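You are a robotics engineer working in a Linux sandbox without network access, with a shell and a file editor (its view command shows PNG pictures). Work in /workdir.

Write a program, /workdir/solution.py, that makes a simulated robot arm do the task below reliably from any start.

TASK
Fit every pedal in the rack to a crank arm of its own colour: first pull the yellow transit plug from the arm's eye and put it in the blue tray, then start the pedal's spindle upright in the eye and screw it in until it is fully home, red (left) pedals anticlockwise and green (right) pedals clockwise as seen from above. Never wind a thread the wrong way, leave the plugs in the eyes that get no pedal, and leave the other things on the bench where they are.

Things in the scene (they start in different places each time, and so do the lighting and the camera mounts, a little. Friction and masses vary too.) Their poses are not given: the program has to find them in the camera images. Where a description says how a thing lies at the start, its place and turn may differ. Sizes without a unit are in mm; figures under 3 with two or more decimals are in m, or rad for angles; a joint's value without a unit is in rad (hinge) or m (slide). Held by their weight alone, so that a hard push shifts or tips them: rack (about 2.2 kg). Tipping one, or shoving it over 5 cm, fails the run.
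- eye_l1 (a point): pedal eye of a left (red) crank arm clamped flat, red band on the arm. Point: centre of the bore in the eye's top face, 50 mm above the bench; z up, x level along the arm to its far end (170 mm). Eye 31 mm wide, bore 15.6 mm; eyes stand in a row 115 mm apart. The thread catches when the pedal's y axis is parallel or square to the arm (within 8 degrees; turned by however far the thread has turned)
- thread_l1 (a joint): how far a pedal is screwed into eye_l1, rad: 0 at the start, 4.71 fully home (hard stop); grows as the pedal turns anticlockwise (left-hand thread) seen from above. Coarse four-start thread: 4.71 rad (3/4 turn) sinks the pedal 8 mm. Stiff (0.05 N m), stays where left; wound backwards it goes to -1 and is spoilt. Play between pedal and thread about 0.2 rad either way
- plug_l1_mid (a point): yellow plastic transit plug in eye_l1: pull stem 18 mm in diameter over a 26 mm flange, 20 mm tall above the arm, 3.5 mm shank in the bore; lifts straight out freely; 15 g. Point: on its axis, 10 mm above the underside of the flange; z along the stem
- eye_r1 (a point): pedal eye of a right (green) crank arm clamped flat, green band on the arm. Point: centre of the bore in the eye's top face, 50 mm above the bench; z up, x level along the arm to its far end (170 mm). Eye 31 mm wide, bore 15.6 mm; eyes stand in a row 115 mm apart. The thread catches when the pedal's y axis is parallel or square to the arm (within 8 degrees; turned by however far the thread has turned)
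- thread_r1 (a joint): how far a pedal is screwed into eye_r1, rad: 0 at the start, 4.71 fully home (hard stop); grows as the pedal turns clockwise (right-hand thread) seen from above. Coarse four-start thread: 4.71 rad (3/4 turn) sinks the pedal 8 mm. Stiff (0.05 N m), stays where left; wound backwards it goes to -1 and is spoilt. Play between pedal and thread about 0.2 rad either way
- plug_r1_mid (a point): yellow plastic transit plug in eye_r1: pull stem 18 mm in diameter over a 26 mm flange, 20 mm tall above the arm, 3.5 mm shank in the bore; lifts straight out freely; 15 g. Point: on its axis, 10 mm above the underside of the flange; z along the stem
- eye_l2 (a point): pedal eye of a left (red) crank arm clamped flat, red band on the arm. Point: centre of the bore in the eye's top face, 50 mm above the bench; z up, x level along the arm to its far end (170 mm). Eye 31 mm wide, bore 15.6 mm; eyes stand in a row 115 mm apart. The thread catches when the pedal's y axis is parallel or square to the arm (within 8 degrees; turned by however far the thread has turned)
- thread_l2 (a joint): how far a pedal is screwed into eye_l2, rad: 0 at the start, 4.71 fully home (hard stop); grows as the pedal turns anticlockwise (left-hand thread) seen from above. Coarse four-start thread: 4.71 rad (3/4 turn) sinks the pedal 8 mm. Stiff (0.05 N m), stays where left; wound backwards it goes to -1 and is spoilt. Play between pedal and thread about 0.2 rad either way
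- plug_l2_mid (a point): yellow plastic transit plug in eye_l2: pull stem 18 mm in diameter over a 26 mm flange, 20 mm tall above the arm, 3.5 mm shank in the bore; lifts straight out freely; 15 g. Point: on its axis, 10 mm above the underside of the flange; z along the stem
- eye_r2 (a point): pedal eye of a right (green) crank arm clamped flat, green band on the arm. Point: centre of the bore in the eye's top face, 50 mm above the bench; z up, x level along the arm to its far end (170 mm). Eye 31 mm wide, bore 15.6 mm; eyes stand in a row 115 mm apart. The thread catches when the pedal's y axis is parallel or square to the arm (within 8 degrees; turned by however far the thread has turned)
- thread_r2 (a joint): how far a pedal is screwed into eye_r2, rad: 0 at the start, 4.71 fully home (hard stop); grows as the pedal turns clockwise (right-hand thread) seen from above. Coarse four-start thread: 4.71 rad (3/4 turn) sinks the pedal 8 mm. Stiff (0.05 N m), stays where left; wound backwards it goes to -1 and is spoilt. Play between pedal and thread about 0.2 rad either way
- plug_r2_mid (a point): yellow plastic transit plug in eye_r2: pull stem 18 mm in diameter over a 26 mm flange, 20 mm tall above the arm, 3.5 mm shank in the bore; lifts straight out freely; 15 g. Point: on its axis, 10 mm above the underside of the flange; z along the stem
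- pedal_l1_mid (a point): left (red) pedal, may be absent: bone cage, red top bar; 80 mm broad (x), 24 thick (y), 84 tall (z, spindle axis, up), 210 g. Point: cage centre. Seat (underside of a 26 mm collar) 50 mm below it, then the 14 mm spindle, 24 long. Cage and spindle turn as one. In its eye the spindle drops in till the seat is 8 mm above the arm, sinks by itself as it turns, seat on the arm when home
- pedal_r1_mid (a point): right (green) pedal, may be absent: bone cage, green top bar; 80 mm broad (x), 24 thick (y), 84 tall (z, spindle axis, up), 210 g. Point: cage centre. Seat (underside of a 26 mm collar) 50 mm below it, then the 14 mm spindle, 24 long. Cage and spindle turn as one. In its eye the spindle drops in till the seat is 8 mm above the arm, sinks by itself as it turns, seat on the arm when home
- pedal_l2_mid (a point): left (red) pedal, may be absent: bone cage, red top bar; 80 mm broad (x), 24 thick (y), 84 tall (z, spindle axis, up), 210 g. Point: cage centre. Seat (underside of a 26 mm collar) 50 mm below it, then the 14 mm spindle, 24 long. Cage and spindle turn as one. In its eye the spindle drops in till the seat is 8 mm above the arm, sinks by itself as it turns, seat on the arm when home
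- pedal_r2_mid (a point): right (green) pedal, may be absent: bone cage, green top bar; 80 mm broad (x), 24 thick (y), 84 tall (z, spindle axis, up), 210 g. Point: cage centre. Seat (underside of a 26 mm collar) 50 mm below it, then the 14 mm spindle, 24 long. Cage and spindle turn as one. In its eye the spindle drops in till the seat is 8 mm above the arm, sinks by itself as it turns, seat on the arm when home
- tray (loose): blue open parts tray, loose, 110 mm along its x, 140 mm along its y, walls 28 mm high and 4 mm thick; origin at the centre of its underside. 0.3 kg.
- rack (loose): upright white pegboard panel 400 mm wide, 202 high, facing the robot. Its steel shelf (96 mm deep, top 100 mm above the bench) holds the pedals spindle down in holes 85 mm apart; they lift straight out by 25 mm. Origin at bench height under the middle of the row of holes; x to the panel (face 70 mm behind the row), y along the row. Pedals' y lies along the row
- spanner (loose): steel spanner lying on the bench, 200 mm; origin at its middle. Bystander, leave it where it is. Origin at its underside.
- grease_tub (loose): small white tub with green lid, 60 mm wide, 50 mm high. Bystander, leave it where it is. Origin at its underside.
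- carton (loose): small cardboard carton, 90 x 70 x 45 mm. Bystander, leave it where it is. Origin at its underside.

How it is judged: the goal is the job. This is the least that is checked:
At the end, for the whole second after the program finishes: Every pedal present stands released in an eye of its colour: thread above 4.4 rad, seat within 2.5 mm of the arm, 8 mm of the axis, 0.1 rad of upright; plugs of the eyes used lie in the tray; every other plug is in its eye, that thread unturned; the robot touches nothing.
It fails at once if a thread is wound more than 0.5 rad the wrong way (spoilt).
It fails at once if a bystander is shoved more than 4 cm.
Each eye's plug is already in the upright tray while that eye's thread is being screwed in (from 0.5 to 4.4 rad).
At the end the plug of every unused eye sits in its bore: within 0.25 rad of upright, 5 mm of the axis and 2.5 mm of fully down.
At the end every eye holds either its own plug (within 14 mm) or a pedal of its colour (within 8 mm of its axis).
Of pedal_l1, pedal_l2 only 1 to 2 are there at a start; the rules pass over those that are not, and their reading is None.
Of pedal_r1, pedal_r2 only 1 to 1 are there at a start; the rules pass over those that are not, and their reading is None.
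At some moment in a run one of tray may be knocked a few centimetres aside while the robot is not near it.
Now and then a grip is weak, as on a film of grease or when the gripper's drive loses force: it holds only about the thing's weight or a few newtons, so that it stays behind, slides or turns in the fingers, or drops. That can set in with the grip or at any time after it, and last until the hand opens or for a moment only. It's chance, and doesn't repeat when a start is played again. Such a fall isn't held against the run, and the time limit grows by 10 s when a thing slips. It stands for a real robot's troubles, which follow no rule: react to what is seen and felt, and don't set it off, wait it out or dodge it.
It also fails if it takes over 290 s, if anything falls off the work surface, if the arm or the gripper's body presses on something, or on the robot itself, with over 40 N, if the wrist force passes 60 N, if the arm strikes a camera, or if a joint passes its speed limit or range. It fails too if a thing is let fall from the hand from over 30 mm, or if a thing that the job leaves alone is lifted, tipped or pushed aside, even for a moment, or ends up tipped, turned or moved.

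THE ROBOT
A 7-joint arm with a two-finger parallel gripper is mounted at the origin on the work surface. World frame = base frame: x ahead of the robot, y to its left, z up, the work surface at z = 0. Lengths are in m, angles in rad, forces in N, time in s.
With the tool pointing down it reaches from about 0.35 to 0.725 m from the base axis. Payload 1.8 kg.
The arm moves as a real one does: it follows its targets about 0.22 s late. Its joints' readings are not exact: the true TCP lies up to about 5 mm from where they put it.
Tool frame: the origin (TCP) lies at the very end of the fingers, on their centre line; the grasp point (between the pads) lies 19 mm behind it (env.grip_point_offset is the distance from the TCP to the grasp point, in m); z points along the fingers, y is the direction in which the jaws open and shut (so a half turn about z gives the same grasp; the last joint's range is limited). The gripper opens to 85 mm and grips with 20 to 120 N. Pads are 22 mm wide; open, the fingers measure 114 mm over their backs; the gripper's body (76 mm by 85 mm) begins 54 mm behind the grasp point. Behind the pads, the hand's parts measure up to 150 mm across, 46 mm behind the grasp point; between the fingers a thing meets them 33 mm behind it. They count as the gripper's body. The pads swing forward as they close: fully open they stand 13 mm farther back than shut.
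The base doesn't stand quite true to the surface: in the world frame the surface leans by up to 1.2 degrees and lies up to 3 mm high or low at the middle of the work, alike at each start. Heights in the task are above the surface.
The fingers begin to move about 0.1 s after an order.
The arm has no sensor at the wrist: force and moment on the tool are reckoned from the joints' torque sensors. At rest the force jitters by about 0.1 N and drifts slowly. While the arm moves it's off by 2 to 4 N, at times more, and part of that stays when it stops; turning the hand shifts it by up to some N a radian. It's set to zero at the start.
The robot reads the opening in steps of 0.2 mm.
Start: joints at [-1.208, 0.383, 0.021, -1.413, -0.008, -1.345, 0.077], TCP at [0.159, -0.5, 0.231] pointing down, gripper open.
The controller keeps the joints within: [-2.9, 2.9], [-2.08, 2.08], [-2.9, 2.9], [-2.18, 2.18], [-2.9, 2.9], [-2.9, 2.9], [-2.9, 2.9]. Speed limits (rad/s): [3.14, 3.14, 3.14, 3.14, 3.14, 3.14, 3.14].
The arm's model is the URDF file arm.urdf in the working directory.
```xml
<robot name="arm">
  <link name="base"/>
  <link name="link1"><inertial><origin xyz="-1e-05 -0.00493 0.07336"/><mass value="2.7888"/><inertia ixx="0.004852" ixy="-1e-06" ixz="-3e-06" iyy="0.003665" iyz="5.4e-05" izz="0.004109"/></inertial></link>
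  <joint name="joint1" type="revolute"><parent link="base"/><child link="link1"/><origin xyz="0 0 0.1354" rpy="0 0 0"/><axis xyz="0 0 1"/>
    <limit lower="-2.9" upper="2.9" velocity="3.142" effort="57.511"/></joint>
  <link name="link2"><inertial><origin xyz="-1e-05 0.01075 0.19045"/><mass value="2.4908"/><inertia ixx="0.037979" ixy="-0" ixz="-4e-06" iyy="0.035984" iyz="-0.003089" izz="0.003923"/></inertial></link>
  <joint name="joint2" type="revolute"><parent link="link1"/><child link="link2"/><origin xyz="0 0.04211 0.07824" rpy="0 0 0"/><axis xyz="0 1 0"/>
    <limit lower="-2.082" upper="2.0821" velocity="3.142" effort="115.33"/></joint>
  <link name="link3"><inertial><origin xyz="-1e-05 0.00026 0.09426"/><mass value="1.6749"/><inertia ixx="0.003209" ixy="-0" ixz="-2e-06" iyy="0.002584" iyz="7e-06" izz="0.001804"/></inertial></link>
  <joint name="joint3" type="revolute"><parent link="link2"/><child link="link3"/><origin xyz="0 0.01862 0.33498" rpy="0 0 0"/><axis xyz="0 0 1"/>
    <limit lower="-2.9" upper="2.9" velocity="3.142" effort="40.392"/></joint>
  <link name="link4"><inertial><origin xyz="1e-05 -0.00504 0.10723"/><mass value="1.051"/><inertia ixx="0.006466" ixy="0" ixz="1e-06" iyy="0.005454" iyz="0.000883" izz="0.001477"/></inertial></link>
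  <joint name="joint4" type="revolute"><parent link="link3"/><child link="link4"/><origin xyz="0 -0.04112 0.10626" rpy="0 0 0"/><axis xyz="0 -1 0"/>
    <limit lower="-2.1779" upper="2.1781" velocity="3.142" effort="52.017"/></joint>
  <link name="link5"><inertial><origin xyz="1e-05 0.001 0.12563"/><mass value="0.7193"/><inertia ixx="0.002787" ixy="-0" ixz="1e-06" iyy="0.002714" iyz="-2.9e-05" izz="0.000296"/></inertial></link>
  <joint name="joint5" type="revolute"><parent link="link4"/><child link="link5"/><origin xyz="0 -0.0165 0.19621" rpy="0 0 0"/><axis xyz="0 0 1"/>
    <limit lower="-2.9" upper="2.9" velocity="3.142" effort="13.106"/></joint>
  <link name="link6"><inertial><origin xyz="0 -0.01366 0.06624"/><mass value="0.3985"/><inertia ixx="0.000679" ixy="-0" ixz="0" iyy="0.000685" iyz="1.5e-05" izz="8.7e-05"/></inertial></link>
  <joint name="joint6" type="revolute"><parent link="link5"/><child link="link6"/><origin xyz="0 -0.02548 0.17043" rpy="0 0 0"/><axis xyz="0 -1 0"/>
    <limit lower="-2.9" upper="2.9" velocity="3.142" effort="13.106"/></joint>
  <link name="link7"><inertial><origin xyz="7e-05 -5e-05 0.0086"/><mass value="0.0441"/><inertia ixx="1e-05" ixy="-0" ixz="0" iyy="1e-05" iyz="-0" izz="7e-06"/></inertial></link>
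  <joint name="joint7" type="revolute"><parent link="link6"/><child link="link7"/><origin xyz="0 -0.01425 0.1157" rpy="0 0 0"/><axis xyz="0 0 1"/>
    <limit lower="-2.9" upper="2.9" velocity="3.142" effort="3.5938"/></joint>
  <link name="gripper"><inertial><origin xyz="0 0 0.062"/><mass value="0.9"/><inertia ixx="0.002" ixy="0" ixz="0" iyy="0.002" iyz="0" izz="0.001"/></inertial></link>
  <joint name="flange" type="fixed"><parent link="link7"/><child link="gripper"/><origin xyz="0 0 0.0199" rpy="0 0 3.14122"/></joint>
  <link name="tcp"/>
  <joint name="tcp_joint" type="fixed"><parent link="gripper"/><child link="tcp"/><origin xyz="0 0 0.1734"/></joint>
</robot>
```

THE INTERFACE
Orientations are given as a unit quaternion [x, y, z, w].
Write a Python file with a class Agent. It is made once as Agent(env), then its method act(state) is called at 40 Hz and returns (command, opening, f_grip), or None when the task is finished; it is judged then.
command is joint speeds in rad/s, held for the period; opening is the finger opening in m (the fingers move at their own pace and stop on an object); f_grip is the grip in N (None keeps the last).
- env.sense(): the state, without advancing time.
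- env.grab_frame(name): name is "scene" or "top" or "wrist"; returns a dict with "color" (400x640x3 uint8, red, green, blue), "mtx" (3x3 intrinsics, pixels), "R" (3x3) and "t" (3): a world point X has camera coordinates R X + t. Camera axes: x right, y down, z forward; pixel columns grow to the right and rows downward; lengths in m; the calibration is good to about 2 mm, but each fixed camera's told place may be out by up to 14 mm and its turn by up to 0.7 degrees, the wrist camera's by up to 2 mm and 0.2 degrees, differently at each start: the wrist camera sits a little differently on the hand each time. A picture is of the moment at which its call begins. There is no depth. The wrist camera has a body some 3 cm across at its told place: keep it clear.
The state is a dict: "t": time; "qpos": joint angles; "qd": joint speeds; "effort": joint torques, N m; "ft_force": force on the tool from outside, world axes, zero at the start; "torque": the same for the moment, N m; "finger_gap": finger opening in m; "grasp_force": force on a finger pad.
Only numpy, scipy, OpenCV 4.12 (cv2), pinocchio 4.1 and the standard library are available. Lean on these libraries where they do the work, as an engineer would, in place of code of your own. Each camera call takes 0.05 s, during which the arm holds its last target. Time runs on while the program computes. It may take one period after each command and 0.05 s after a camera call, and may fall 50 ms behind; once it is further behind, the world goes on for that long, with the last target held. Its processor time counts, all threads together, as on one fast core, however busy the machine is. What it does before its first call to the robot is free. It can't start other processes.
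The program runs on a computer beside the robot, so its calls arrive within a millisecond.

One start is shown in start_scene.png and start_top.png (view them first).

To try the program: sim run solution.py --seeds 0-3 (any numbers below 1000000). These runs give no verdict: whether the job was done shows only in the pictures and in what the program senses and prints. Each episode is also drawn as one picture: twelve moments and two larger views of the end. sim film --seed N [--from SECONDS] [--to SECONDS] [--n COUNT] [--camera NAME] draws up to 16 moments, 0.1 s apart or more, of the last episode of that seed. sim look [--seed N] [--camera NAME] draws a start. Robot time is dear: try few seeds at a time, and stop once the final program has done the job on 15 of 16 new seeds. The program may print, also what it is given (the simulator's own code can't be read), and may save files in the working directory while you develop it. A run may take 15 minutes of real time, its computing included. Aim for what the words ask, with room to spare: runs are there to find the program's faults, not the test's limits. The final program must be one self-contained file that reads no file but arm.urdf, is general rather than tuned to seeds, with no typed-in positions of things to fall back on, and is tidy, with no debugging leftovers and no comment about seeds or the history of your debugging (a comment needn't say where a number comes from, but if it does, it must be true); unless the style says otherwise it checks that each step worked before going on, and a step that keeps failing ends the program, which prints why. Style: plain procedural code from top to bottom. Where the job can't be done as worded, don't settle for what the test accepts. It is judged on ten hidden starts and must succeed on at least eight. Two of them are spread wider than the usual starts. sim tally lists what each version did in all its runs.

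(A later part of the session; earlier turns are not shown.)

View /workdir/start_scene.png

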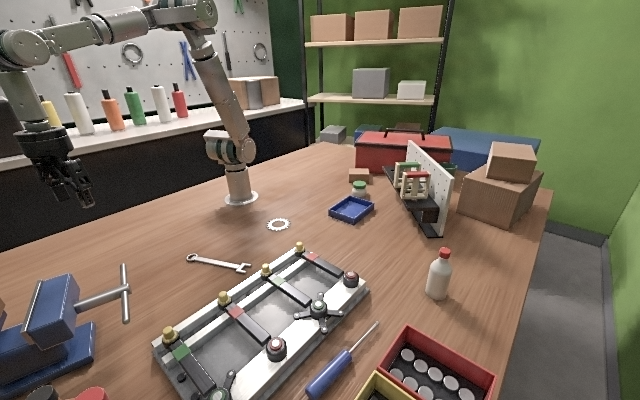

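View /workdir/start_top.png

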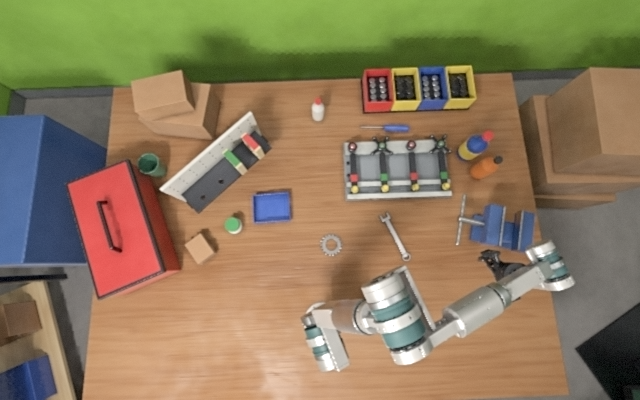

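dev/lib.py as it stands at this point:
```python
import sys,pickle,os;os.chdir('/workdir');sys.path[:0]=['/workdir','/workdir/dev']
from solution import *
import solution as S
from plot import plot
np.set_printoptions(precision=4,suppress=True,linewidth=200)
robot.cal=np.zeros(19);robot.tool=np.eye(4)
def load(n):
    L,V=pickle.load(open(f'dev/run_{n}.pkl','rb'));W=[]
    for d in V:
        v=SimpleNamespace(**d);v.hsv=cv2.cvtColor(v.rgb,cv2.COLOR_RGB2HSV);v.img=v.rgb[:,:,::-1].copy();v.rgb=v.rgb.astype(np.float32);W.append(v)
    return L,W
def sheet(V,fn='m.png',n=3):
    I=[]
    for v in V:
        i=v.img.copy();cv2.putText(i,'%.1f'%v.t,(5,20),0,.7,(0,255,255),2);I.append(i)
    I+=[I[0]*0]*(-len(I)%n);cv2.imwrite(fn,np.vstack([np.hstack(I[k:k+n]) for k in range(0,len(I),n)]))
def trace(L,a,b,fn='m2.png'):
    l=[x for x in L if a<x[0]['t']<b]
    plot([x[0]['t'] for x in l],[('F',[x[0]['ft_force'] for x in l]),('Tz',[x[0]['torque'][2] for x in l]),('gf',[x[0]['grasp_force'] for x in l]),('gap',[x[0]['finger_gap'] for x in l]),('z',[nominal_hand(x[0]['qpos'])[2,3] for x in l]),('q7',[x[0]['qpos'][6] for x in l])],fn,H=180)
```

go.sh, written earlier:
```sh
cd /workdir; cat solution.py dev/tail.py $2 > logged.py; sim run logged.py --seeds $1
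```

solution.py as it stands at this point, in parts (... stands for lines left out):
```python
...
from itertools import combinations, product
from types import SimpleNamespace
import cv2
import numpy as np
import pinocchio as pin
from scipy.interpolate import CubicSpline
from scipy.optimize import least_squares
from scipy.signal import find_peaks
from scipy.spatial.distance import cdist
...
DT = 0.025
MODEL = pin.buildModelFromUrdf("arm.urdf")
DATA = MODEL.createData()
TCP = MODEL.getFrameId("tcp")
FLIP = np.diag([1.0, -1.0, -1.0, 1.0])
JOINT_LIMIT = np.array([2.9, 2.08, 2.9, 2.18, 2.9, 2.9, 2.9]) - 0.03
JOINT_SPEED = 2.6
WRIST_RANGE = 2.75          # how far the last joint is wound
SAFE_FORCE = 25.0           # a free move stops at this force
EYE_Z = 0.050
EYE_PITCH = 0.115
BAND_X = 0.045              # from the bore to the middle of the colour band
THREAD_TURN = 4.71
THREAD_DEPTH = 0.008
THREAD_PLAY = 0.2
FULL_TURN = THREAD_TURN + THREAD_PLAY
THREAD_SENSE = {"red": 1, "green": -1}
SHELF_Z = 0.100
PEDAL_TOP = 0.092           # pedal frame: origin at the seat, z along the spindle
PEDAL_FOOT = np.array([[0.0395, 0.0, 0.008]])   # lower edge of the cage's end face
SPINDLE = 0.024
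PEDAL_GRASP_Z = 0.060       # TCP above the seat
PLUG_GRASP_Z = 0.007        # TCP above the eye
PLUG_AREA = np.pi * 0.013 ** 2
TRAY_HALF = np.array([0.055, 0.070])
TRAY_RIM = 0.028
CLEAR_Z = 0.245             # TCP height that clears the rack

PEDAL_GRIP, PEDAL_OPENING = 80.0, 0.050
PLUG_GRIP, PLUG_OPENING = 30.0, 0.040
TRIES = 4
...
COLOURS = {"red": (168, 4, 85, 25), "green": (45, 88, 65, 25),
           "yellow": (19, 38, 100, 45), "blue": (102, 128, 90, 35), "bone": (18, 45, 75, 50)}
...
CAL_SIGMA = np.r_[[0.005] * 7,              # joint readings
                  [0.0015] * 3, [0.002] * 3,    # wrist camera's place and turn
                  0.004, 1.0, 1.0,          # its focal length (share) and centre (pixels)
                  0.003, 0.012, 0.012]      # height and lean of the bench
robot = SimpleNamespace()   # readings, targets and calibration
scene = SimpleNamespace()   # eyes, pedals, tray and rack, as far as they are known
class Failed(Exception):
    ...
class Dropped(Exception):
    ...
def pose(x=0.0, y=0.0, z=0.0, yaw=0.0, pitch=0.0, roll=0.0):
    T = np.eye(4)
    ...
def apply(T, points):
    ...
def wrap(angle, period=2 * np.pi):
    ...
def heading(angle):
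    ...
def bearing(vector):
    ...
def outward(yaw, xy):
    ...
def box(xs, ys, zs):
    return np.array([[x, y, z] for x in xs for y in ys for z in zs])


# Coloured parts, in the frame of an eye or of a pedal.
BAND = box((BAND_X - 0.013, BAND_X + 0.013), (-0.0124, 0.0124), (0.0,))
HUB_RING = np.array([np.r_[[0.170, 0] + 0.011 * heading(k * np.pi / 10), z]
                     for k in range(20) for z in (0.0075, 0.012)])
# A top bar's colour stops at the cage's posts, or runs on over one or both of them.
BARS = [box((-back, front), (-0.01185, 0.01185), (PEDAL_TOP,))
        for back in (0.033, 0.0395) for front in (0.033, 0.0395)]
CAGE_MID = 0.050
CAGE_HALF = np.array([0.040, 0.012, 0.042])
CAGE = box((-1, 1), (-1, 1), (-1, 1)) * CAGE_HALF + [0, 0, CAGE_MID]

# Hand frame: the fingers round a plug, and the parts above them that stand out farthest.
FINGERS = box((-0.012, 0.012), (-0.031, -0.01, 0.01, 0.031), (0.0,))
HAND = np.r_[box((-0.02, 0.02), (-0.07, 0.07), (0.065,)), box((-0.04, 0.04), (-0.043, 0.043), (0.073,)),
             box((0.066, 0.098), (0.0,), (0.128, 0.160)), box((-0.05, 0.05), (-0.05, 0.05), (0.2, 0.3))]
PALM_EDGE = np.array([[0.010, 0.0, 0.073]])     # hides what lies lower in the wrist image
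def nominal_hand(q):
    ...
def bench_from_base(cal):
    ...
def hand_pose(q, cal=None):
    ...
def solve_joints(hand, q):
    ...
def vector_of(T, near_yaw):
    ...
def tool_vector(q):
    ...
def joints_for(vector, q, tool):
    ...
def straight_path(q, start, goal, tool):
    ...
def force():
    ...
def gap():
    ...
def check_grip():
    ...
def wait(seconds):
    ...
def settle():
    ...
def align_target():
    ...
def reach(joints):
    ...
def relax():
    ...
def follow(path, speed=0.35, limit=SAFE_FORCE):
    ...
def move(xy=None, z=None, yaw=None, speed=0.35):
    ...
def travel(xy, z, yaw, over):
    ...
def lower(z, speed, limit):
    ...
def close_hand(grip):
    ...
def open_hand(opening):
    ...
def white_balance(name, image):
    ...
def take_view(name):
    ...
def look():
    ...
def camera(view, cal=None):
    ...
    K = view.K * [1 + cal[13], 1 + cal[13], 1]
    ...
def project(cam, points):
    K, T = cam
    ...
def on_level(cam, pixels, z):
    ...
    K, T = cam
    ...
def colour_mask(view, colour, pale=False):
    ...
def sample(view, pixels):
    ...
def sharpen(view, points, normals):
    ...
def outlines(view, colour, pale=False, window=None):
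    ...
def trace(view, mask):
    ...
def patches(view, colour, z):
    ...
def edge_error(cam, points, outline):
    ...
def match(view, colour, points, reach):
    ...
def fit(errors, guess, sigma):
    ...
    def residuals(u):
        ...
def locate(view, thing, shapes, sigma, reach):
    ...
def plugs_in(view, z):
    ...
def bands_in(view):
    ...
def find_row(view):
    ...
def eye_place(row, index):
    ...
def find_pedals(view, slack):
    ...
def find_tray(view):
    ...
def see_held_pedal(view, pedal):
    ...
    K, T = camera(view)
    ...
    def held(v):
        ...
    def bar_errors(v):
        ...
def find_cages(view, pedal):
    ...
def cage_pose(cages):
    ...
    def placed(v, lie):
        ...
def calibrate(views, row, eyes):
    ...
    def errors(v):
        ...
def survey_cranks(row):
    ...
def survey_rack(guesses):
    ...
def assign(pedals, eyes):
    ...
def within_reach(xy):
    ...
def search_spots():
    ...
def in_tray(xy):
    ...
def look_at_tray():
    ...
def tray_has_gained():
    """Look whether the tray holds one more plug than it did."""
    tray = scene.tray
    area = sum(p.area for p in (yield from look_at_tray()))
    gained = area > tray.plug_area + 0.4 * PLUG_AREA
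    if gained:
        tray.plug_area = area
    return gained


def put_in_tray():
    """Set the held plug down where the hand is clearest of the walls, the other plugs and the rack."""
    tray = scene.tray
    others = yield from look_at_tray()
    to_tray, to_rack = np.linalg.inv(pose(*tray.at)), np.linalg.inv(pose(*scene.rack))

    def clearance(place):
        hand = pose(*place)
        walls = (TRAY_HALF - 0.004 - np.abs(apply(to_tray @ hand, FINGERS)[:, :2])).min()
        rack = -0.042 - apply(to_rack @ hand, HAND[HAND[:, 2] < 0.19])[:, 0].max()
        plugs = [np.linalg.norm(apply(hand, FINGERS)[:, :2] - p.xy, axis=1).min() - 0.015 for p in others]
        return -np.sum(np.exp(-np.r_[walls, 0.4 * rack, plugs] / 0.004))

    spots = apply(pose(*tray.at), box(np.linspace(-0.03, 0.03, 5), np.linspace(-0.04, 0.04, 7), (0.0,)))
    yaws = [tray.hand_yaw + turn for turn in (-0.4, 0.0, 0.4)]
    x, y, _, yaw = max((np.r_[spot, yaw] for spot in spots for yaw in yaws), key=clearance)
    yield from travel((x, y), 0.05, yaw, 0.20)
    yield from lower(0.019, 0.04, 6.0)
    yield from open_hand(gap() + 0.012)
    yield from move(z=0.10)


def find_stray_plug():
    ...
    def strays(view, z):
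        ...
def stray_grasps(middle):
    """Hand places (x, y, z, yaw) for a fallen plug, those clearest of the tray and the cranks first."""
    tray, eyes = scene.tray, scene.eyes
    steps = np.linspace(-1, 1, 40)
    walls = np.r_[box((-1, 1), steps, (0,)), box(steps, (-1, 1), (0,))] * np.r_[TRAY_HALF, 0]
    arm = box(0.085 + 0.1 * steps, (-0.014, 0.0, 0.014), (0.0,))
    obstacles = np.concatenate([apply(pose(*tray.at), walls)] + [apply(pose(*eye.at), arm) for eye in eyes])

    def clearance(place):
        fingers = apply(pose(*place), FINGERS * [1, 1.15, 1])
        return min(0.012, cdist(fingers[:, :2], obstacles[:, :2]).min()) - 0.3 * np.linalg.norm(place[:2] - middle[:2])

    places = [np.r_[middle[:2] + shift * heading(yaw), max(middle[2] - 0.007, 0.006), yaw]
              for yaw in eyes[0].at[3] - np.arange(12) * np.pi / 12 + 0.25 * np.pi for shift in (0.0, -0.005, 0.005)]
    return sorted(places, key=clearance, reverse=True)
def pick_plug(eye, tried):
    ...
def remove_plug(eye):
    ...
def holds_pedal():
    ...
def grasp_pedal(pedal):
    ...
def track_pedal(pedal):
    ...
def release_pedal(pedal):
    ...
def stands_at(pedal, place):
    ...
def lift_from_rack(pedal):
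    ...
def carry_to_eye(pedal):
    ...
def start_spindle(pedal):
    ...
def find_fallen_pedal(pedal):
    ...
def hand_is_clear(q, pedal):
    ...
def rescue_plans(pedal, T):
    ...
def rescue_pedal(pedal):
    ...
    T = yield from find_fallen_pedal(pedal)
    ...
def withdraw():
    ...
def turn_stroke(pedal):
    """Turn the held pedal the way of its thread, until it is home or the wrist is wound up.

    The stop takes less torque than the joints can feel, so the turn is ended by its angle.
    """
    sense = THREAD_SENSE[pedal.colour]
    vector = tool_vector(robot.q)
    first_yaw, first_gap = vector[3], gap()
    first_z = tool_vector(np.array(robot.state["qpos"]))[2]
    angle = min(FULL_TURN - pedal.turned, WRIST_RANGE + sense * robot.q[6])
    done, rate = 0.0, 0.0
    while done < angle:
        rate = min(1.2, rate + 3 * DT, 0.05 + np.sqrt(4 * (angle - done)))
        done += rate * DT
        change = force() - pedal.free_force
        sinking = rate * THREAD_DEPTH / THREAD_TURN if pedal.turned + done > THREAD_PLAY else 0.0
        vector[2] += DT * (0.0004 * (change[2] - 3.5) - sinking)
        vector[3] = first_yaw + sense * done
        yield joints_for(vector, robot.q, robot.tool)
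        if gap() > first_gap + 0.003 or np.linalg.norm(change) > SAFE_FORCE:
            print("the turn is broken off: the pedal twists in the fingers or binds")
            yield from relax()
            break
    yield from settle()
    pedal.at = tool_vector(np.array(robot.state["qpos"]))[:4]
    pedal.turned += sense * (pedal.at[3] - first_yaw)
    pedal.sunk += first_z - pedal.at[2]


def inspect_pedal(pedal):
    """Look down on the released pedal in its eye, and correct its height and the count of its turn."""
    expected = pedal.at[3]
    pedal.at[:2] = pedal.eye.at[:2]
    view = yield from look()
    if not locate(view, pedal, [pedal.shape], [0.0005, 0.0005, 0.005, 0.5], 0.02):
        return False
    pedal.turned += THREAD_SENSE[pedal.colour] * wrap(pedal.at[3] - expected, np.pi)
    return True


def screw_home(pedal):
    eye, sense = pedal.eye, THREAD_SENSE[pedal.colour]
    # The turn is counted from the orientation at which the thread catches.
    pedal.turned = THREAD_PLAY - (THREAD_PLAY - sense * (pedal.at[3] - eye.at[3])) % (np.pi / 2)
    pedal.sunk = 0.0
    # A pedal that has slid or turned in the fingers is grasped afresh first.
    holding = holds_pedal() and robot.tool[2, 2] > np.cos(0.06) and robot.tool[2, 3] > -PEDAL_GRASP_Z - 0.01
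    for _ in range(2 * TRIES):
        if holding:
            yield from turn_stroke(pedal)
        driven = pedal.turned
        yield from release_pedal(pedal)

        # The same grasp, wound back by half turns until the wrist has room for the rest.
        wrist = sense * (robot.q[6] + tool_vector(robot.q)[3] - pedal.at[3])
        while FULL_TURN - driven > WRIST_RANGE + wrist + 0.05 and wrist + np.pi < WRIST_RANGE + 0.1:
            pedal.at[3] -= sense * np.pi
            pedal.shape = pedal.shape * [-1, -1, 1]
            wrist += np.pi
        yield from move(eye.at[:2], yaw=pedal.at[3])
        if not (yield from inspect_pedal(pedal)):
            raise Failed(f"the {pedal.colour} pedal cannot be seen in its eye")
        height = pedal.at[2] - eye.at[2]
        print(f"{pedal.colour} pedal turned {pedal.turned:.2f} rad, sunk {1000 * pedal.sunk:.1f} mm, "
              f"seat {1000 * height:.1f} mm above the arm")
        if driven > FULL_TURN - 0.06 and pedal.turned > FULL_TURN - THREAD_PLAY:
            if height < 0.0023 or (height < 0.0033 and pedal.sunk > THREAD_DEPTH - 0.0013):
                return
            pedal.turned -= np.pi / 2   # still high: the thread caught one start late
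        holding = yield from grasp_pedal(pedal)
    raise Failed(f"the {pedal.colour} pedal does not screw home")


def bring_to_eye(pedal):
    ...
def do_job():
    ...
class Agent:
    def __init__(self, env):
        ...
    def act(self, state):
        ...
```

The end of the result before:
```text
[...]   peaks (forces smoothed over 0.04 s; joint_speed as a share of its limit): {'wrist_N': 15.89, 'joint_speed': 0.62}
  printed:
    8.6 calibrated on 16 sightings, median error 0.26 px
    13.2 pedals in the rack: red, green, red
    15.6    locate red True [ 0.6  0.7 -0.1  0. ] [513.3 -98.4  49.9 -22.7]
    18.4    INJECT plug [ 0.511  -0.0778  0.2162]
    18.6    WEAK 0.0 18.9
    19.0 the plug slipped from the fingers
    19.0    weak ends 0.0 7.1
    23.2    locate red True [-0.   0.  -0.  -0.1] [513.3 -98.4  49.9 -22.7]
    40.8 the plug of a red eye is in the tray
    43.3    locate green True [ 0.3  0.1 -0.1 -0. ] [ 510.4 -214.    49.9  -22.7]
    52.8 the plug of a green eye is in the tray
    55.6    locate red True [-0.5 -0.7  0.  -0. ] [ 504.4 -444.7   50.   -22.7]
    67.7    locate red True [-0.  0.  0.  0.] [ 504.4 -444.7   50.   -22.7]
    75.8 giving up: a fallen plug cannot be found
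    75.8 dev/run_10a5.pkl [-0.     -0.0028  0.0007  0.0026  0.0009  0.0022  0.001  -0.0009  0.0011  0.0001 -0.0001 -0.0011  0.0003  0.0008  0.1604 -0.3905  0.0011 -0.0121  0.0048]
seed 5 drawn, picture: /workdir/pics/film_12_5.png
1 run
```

```bash
cd /workdir; python3 -c "
import sys;sys.path.append('dev');from lib import *
L,V=load('10a5');sheet([v for v in V if 22<v.t<31 or 50<v.t<71]);trace(L,54,68)
robot.cal=V[-1].cal
for v in V:
  if 40<v.t<67: print(v.t,[(p.xy,round(p.area*1e6)) for p in patches(v,'yellow',.015)],find_tray(v))
"; sim film --seed 4 --from 43 --to 77 --n 16 --camera scene
```

View /workdir/m.png

```text
40.675 [(array([0.9533, 0.235 ]), 292), (array([0.3678, 0.3111]), 98), (array([0.5149, 0.0519]), 457)] [0.5196 0.0779 0.     2.9157]
43.2 [(array([ 0.4905, -0.3566]), 1012), (array([ 0.4946, -0.2155]), 821), (array([0.515 , 0.0395]), 170)] None
48.025 [(array([0.953 , 0.2397]), 300), (array([0.3671, 0.3118]), 93), (array([0.5631, 0.2299]), 2936), (array([0.5152, 0.0519]), 464)] [0.5193 0.0776 0.     2.9174]
52.75 [(array([0.9539, 0.238 ]), 267), (array([0.3682, 0.3112]), 81), (array([0.523 , 0.0917]), 444), (array([0.5147, 0.0523]), 454)] [0.5195 0.0779 0.     2.9141]
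55.525 [(array([ 0.4883, -0.3063]), 917), (array([ 0.4869, -0.4454]), 848), (array([ 0.6165, -0.615 ]), 2930)] None
60.6 [(array([0.9538, 0.2405]), 289), (array([0.368, 0.311]), 85), (array([0.5648, 0.2319]), 2889), (array([0.523 , 0.0924]), 420), (array([0.515 , 0.0524]), 452)] [0.5194 0.0779 0.     2.9146]
64.85 [(array([0.9562, 0.2393]), 254), (array([0.6142, 0.2597]), 21), (array([0.3671, 0.311 ]), 96), (array([0.5228, 0.0917]), 449), (array([0.5164, 0.0524]), 495)] [0.5195 0.0779 0.     2.913 ]
picture: /workdir/pics/part_0_4.png
```

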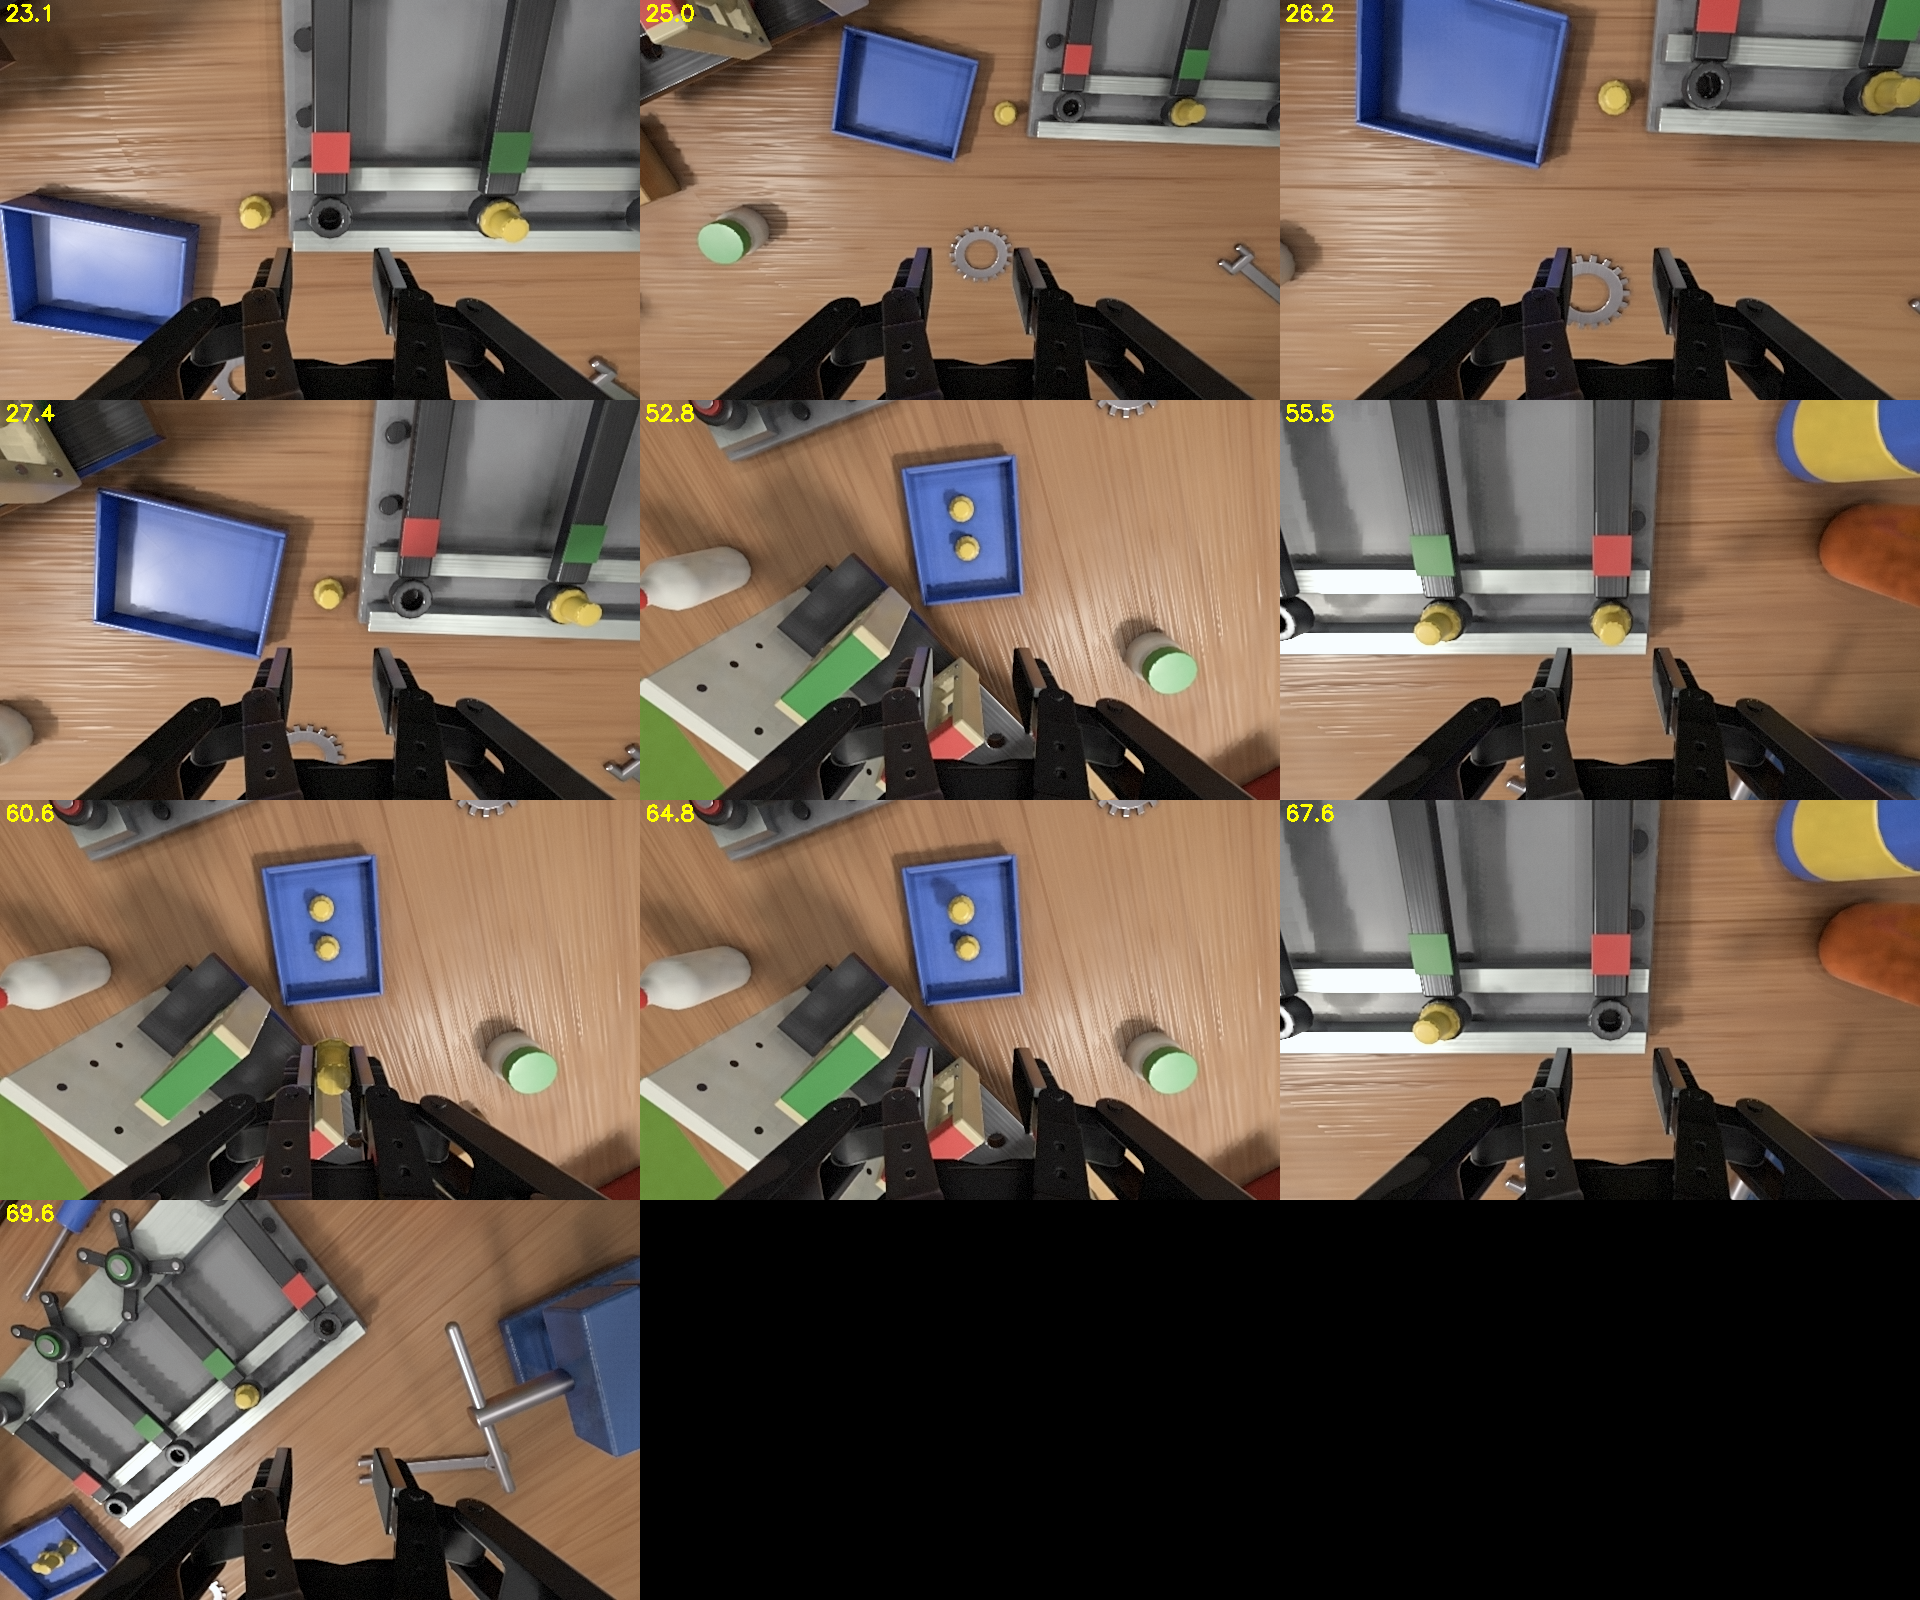

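View /workdir/pics/part_0_4.png

```bash
cd /workdir; python3 - <<'E'
exec(open('/workdir/dev/ed.py').read())
between("    def clearance(place):\n        hand = pose(*place)","    yield from travel((x, y), 0.05",'''    def merit(place):
        hand = pose(*place)
        walls = (TRAY_HALF - 0.004 - np.abs(apply(to_tray @ hand, FINGERS)[:, :2])).min()
        rack = -0.042 - apply(to_rack @ hand, HAND[HAND[:, 2] < 0.19])[:, 0].max()
        plugs = [np.linalg.norm(np.maximum(np.abs((p.xy - place[:2]) @ hand[:2, :2]) - FINGERS[-1, :2], 0))
                 - PLUG_RADIUS for p in others]
        # With clearance enough, a spot near an end of the tray leaves most room for the next plug.
        return min(0.008, walls, 0.4 * rack, *plugs) + 0.05 * abs((to_tray @ hand)[1, 3])

    spots = apply(pose(*tray.at), box(np.linspace(-0.03, 0.03, 7), np.linspace(-0.04, 0.04, 9), (0.0,)))
    yaws = tray.hand_yaw + np.linspace(-0.5, 0.5, 5)
    x, y, _, yaw = max((np.r_[spot, yaw] for spot in spots for yaw in yaws), key=merit)
''')
rep("PLUG_AREA = np.pi * 0.013 ** 2","PLUG_RADIUS = 0.013")
rep("0.4 * PLUG_AREA","0.35 * np.pi * PLUG_RADIUS ** 2")
save()
E
cat > dev/t12.py <<'E'
from lib import *
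def near(V,t): return min(V,key=lambda v:abs(v.t-t))
V=load('6596')[1];W=load('a6d8')[1]
for U,t,at,c,k in((V,95.4,[.429,-.1176,.052,1.7],'red',1),(V,119.8,[.4232,-.2328,.052,-1.8],'green',0),(V,145.7,[.4172,-.3479,.052,1.7],'red',0),(W,61.3,[.4961,-.31,.052,1.8],'red',0),(W,88.9,[.4803,-.0799,.052,-1.7],'green',0)):
    v=near(U,t);robot.cal=v.cal;p=SimpleNamespace(colour=c,at=np.array(at));print(locate(v,p,[BARS[k]],[.0005,.0005,.005,.5],.02),p.at,p.shape[[0,-1],0])
E
python3 dev/t12.py
```

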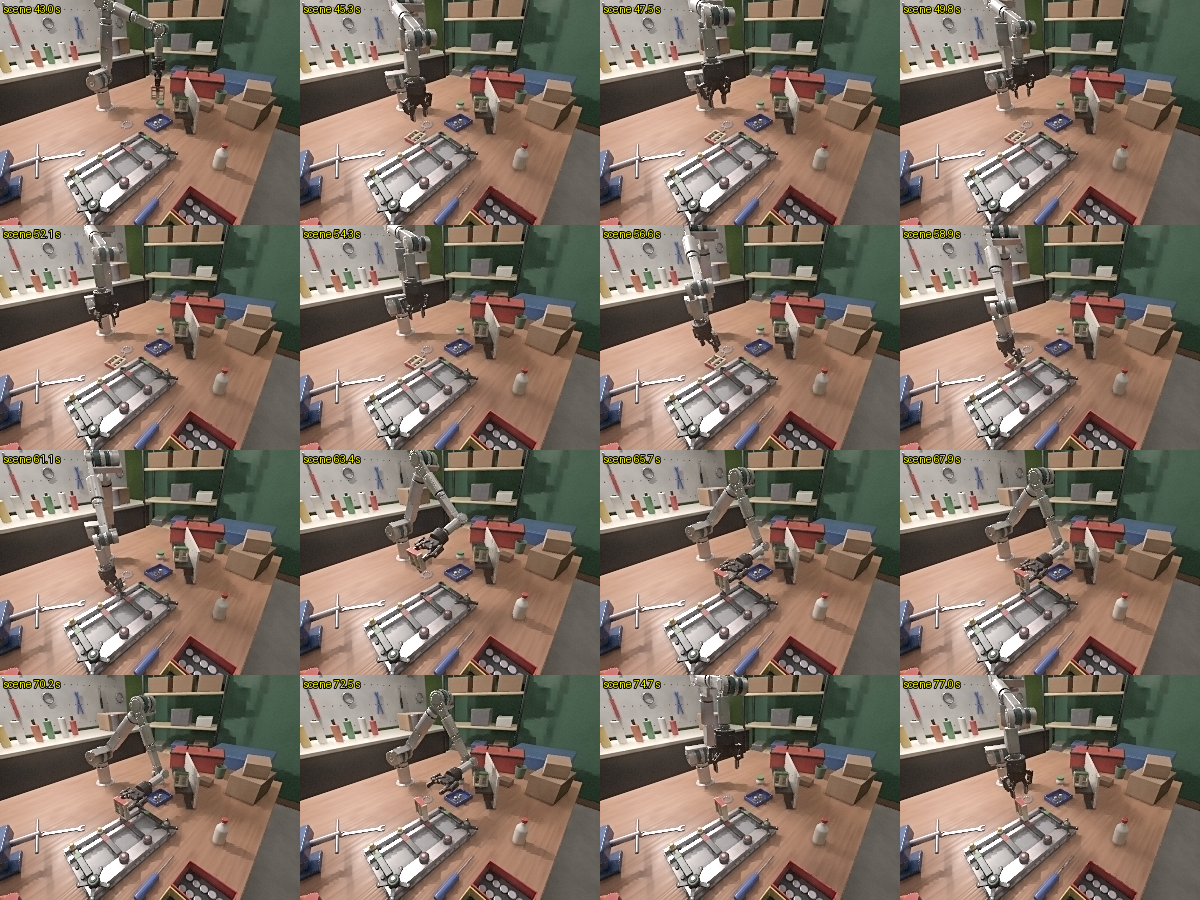

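```text
True [ 0.4287 -0.1169  0.0525  1.6279] [-0.033   0.0395]
True [ 0.4231 -0.2325  0.0519 -1.7518] [-0.033  0.033]
True [ 0.4171 -0.3478  0.0513  1.6366] [-0.033  0.033]
True [ 0.4959 -0.31    0.0515  1.7698] [-0.033  0.033]
True [ 0.4805 -0.0802  0.0509 -1.621 ] [-0.033  0.033]
```

```bash
cd /workdir; cat > dev/t12.py <<'E'
from lib import *
def near(V,t): return min(V,key=lambda v:abs(v.t-t))
V=load('6596')[1];W=load('a6d8')[1];X=load('13b3')[1]
for U,t,at,c,k in((V,95.4,[.429,-.1176,.052,1.7],'red',1),(V,119.8,[.4232,-.2328,.052,-1.8],'green',0),(V,145.7,[.4172,-.3479,.052,1.7],'red',0),(W,61.3,[.4961,-.31,.052,1.8],'red',0),(W,88.9,[.4803,-.0799,.052,-1.7],'green',0),(X,92.1,[.4665,-.2018,.052,1.7],'red',0),(X,116.8,[.4725,-.0864,.052,-1.7],'green',0),(X,77.4,[.4665,-.2018,.058,-.17],'red',0)):
    v=near(U,t);robot.cal=v.cal;o=[]
    for w in (1,12/11.85):
      for sg in (.0005,.004):
        p=SimpleNamespace(colour=c,at=np.array(at));locate(v,p,[BARS[k]*[1,w,1]],[sg,sg,.005,.5],.02);o.append(((p.at[:3]-[*at[:2],.05])*1e3).round(1))
    print(c,*o)
E
python3 dev/t12.py
```

```text
red [-0.3  0.7  2.5] [-0.9  3.7  6.7] [-0.3  0.5  2.1] [-0.8  3.5  6.2]
green [-0.1  0.3  1.9] [-0.1  0.5  1.6] [-0.1  0.4  1.6] [-0.1  0.6  1.2]
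red [-0.1  0.1  1.3] [-0.1  0.1  1.4] [-0.1 -0.1  1. ] [-0.1 -0.1  1. ]
red [-0.2  0.   1.5] [-0.3  0.1  1.7] [-0.2 -0.1  1.2] [-0.2 -0.1  1.2]
green [ 0.2 -0.3  0.9] [ 0.2 -0.5  1.2] [ 0.2 -0.2  0.5] [ 0.2 -0.3  0.7]
red [-0.2  0.6  0.5] [-0.3  0.8  1. ] [-0.2  0.4  0.2] [-0.3  0.7  0.6]
green [-0.  -0.2  0.4] [-0.  -0.3  0.6] [-0.  -0.1  0.2] [-0.  -0.2  0.3]
red [-0.1 -0.8  8.8] [-0.2 -0.9  8.8] [-0.3 -0.8  8.5] [-0.4 -0.9  8.3]
```

```bash
cd /workdir; cat >> dev/t12.py <<'E'
for hh in (.002,.004,.007,.01,.013):
  for t,at in((95.4,[.429,-.1176,.052,1.7]),(89.5,[.429,-.1176,.056,-.6])):
    v=near(V,t);robot.cal=v.cal;p=SimpleNamespace(colour='red',at=np.array(at));sh=np.r_[box((-.033,.0395),(-.012,.012),(.092,)),box((.04,),(-.012,.012),(.092-hh,))]
    locate(v,p,[sh],[.003,.003,.005,.5],.02);print(hh,((p.at[:3]-[*at[:2],.05])*1e3).round(1))
cv2.imwrite('m.png',np.hstack([cv2.resize(near(V,t).img[120:320,270:400],None,fx=4,fy=4,interpolation=0) for t in (49.4,89.5,95.4)]))
E
python3 dev/t12.py | tail -10
```

View /workdir/m.png

```text
0.002 [-0.6  2.2  4.5]
0.002 [ 1.  -0.5  6.9]
0.004 [-0.5  1.6  3.7]
0.004 [ 0.4 -0.2  6. ]
0.007 [-0.4  0.6  2.4]
0.007 [-0.4  0.3  4.6]
0.01 [-0.2 -0.3  1.2]
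0.01 [-1.3  0.7  3.3]
0.013 [-0.  -1.2 -0.1]
0.013 [-2.   1.2  2.1]
```

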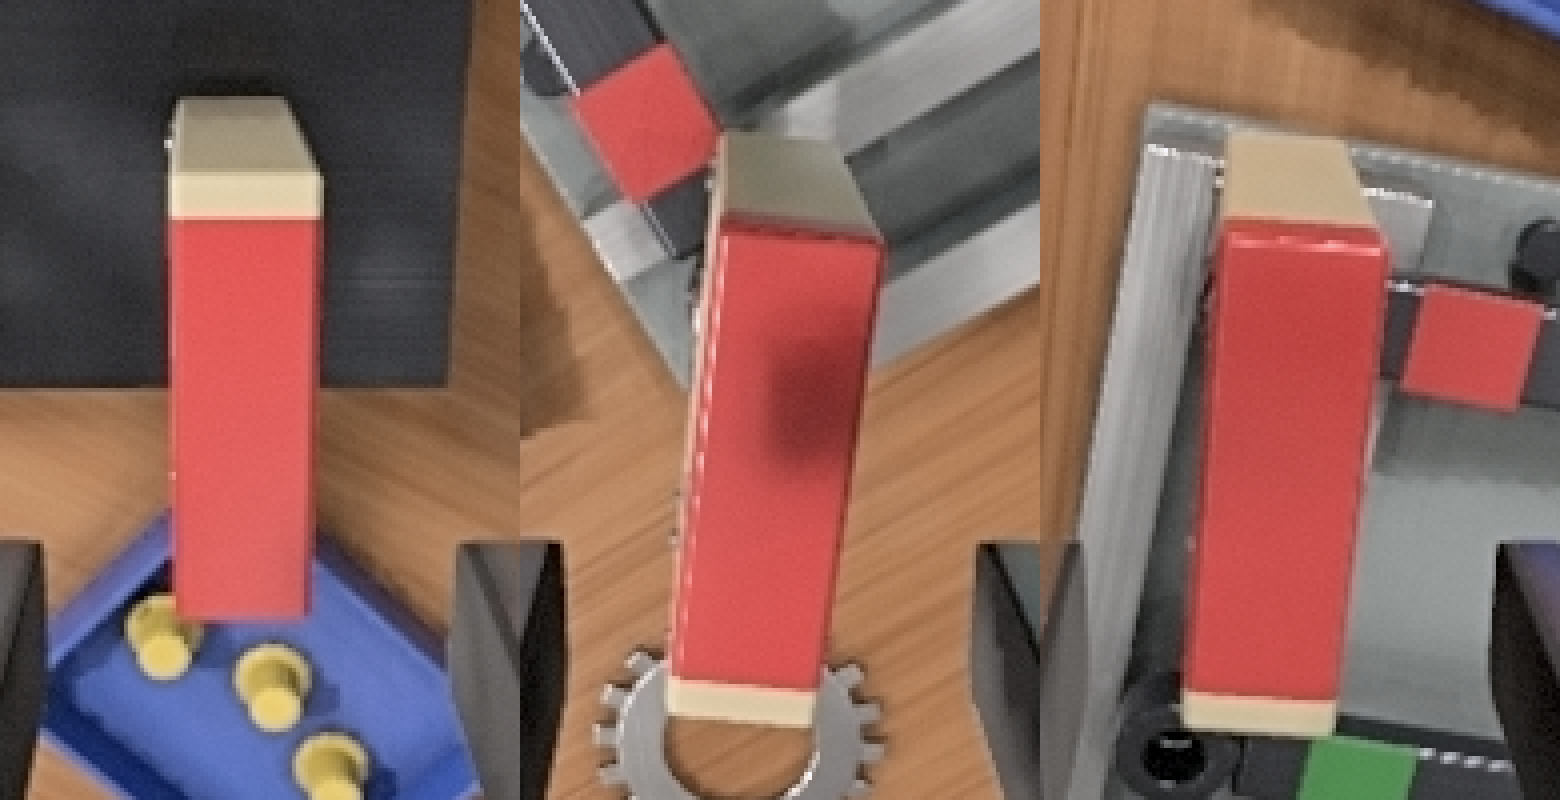

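```bash
cd /workdir; python3 - <<'E'
exec(open('/workdir/dev/ed.py').read())
between("# A top bar's colour","CAGE_MID =",'''# At either end a top bar's colour stops at the cage's post, or runs over it and down its end face.
BAR_ENDS = (box((0.033,), (-0.012, 0.012), (PEDAL_TOP,)),
            box((0.0398,), (-0.012, 0.012), (PEDAL_TOP - 0.009, PEDAL_TOP - 0.0005)))
BARS = [np.r_[front, back * [-1, 1, 1]] for front in BAR_ENDS for back in BAR_ENDS]
''')
rep('''    first_z = tool_vector(np.array(robot.state["qpos"]))[2]
''','')
rep('''    pedal.sunk += first_z - pedal.at[2]
''','')
rep('''    pedal.sunk = 0.0
''','''    last_height = np.inf
''')
rep('''sunk {1000 * pedal.sunk:.1f} mm, "
              f"seat''','seat')
between("            if height < 0.0023 or","        holding = yield from grasp",'''            if height < 0.0023 or last_height - 0.001 < height < 0.003:
                return
            # Still high: the thread may have caught one start late, and then a quarter turn will sink it.
            pedal.turned, last_height = pedal.turned - np.pi / 2, height
''')
rep("[0.0005, 0.0005, 0.005, 0.5]","[0.001, 0.001, 0.005, 0.5]")
save()
E
bash dev/go.sh 5-8 | grep -v "locate .* True\|plug of a"
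```

```text
seed 5: ran (126.77 s, 0.23 s of it while the program computed)
  peaks (forces smoothed over 0.04 s; joint_speed as a share of its limit): {'wrist_N': 10.2, 'joint_speed': 0.62}
  printed:
    8.6 calibrated on 16 sightings, median error 0.26 px
    13.2 pedals in the rack: red, green, red
    54.0    held (array([  0.2,  -0.3, -61.4,  -0. ,  -0.4,   0.1]), 'seat', array([522.9, 348.1, 135.6]))
    57.5    held (array([  0.2,  -0.2, -60.7,  -0. ,  -0.3,   0. ]), 'seat', array([ 505.5, -444.1,  125.7]))
    61.7    held (array([  0.1,  -0.2, -61.2,   0. ,  -0.4,   0. ]), 'seat', array([ 505.3, -444.5,   57.3]))
    68.3 red pedal turned 2.01 rad, seat 6.1 mm above the arm
    74.6 red pedal turned 4.84 rad, seat 0.5 mm above the arm
    80.2    held (array([  0.2,  -0.3, -60.8,   0. ,  -0.6,  -0. ]), 'seat', array([620.2, 110.9, 136.2]))
    82.5    held (array([ -0.3,  -0.3, -61.5,  -0. ,  -0.5,   0.1]), 'seat', array([ 511.1, -212.4,  124.3]))
    86.7    held (array([ -0.5,  -0.3, -61.6,   0. ,  -0.4,   0.2]), 'seat', array([ 511. , -213.6,   55.9]))
    93.9 green pedal turned 2.91 rad, seat 3.1 mm above the arm
    99.5 green pedal turned 4.84 rad, seat 0.4 mm above the arm
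    104.6    held (array([ -0.3,  -0.2, -62.2,   0. ,  -0.5,  -0. ]), 'seat', array([587.4, 190.4, 134.8]))
    107.1    held (array([ -0.4,  -0.3, -63. ,  -0. ,  -0.6,   0.1]), 'seat', array([513.9, -97.8, 124.1]))
    111.4    held (array([ -0.7,  -0.2, -62.2,   0. ,  -0.3,  -0. ]), 'seat', array([513.4, -97.8,  55.5]))
    118.4 red pedal turned 2.51 rad, seat 4.2 mm above the arm
    124.4 red pedal turned 4.83 rad, seat 0.6 mm above the arm
    125.4 all pedals are home
    125.4 dev/run_10a5.pkl [-0.     -0.0028  0.0007  0.0026  0.0009  0.0022  0.001  -0.0009  0.0011  0.0001 -0.0001 -0.0011  0.0003  0.0008  0.1604 -0.3905  0.0011 -0.0121  0.0048]
seed 6: ran (89.39 s, 0.12 s of it while the program computed)
  peaks (forces smoothed over 0.04 s; joint_speed as a share of its limit): {'wrist_N': 10.97, 'joint_speed': 0.62}
  printed:
    8.5 calibrated on 17 sightings, median error 0.16 px
    13.5 pedals in the rack: red, green
    42.6    held (array([ -0.6,  -0.3, -62.6,   0. ,  -0.6,   0.1]), 'seat', array([574.8, 141.5, 134.5]))
    45.1    held (array([ -0.4,  -0.5, -62.7,  -0. ,  -0.8,   0.4]), 'seat', array([ 472.4, -195.6,  124.7]))
    49.3    held (array([ -0.8,  -0.6, -63.5,  -0. ,  -0.8,   0.5]), 'seat', array([ 471.6, -196.5,   54.2]))
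    56.1 red pedal turned 2.23 rad, seat 4.2 mm above the arm
    62.4 red pedal turned 4.82 rad, seat 1.3 mm above the arm
    67.5    held (array([ -0.5,  -0.4, -62.6,  -0. ,  -0.6,   0.5]), 'seat', array([623.5,  69.7, 134.4]))
    69.8    held (array([ -1. ,  -0.9, -65.4,  -0. ,  -1. ,   0.7]), 'seat', array([472.9, -81.2, 122.2]))
    74.0    held (array([ -0.9,  -0.9, -63.9,   0. ,  -0.8,   1.1]), 'seat', array([472.9, -81.4,  55.5]))
    81.1 green pedal turned 2.62 rad, seat 3.4 mm above the arm
    85.7    WEAK 44.8 23.5
    85.8    weak ends 29.9 23.6
    87.1 green pedal turned 4.85 rad, seat 0.4 mm above the arm
    88.1 all pedals are home
    88.1 dev/run_3e57.pkl [-0.     -0.0017  0.0009  0.0008  0.0004  0.0025  0.0035 -0.0012  0.0001 -0.      0.0007 -0.0004  0.0006  0.0003 -0.0917  0.2664  0.0004 -0.0132  0.0052]
seed 7: ran (133.5 s, 0.25 s of it while the program computed)
  peaks (forces smoothed over 0.04 s; joint_speed as a share of its limit): {'wrist_N': 6.11, 'joint_speed': 0.65}
  printed:
    8.8 calibrated on 16 sightings, median error 0.21 px
    13.7 pedals in the rack: red, red, green
    41.8 the plug slipped from the fingers
    62.8    held (array([  0. ,   0. , -61.8,   0. ,  -0.5,  -0.1]), 'seat', array([541.1, 284.2, 135.3]))
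    65.7    held (array([  0. ,   0.1, -61.6,   0. ,  -0.5,   0.2]), 'seat', array([ 501.3, -363.3,  125.4]))
    69.8    held (array([-12. ,  -0.1, -58.6,  -0. ,   6.6,   0.6]), 'seat', array([ 489. , -364. ,   59.8]))
    73.5 red pedal turned 0.00 rad, seat 9.0 mm above the arm
    81.3 red pedal turned 4.83 rad, seat 0.7 mm above the arm
    86.9    held (array([  0.6,   0.2, -59.7,   0. ,  -0.5,  -0.1]), 'seat', array([596.5, 219.2, 137.3]))
    89.4    held (array([  0.5,   0.1, -59.3,   0. ,  -0.3,   0.1]), 'seat', array([ 508.4, -133.4,  125.2]))
    93.4    held (array([  0.4,   0. , -59. ,   0. ,  -0.2,   0.2]), 'seat', array([ 508.7, -133.5,   58.6]))
    100.5 green pedal turned 2.75 rad, seat 3.3 mm above the arm
    106.3 green pedal turned 4.81 rad, seat 0.4 mm above the arm
    111.6    held (array([  0.4,   0.1, -60.4,   0. ,  -0.4,  -0.3]), 'seat', array([486.6, 349.1, 136.5]))
    114.2    held (array([  0.8,  -0. , -58.2,  -0. ,  -0.2,   0.2]), 'seat', array([512.6, -18.2, 127.2]))
    118.2    held (array([  0.3,   0.1, -59.7,   0. ,  -0.2,   0.1]), 'seat', array([511.6, -18.1,  58.1]))
    125.3 red pedal turned 2.70 rad, seat 3.8 mm above the arm
    131.1 red pedal turned 4.83 rad, seat 0.3 mm above the arm
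    132.1 all pedals are home
    132.1 dev/run_1ce1.pkl [ 0.     -0.0025  0.0002  0.0003  0.      0.0012  0.0036 -0.0003  0.     -0.0003  0.0006 -0.0002  0.0014  0.0008 -0.0885  0.1295  0.0012 -0.0151  0.0055]
seed 8: ran (86.04 s, 0.22 s of it while the program computed)
  peaks (forces smoothed over 0.04 s; joint_speed as a share of its limit): {'wrist_N': 5.53, 'joint_speed': 0.62}
  printed:
    8.5 calibrated on 18 sightings, median error 0.20 px
    13.4 pedals in the rack: red, green, red
    19.3    WEAK 9.1 17.4
    22.6    weak ends 5.9 17.5
    55.3    held (array([ -8.3,   0.5, -59.2,   0. ,  -1.5,   0.2]), 'seat', array([468.1, 369.1, 138.2]))
    58.0    held (array([  1.8,   0.6, -61.4,   0. ,  -7.8,  -0.2]), 'seat', array([ 490.4, -179. ,  122.5]))
    60.6    held (array([  1.5,   0.6, -61.9,   0. ,  -7.7,  -0.3]), 'seat', array([ 480.3, -181.2,   70.2]))
    60.6 the spindle is not in the bore yet
    63.1    held (array([  1.9,   0.6, -61.6,   0. ,  -7.9,  -0.3]), 'seat', array([ 481.1, -181.3,   70.3]))
    63.1 the spindle is not in the bore yet
    66.4    held (array([  1.8,   0.6, -61.4,   0. ,  -7.7,  -0.2]), 'seat', array([ 481.8, -180.8,   66.2]))
    66.4 the spindle is not in the bore yet
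    69.0    held (array([  1.8,   0.6, -61.3,   0. ,  -7.7,  -0.2]), 'seat', array([ 479.2, -181.3,   71. ]))
    69.0 the spindle is not in the bore yet
    71.6    held (array([  1.9,   0.6, -61.7,   0. ,  -7.9,  -0.2]), 'seat', array([ 481.8, -178.9,   68.9]))
    71.6 the spindle is not in the bore yet
    74.1    held (array([  1.8,   0.6, -61.6,   0. ,  -7.8,  -0.2]), 'seat', array([ 480. , -182.2,   70.7]))
    74.1 the spindle is not in the bore yet
    76.5    held (array([  1.9,   0.6, -61.4,   0. ,  -7.8,  -0.2]), 'seat', array([ 480.9, -180.2,   70.7]))
    76.5 the spindle is not in the bore yet
    79.1    held (array([  1.8,   0.6, -61.9,   0. ,  -7.9,  -0.3]), 'seat', array([ 481.2, -182.1,   70. ]))
    79.1 the spindle is not in the bore yet
    83.2    held (array([  1.5,   0.6, -61.4,   0. ,  -7.5,  -0.2]), 'seat', array([ 482.3, -180.8,   56.2]))
    84.7    locate green False [0. 0. 0. 0.] [ 478.2 -182.    56.2   71.3]
    84.7 giving up: the green pedal cannot be seen in its eye
    84.7 dev/run_f4bf.pkl [-0.     -0.0024 -0.0005  0.0003  0.0015  0.0013  0.002  -0.0003 -0.0002 -0.0004  0.0001 -0.0009  0.0008  0.0004 -0.1196  0.1447  0.0011 -0.0121  0.0042]
seed 5 drawn, picture: /workdir/pics/film_16_5.png
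seed 6 drawn, picture: /workdir/pics/film_16_6.png
seed 7 drawn, picture: /workdir/pics/film_16_7.png
seed 8 drawn, picture: /workdir/pics/film_16_8.png
4 run
```

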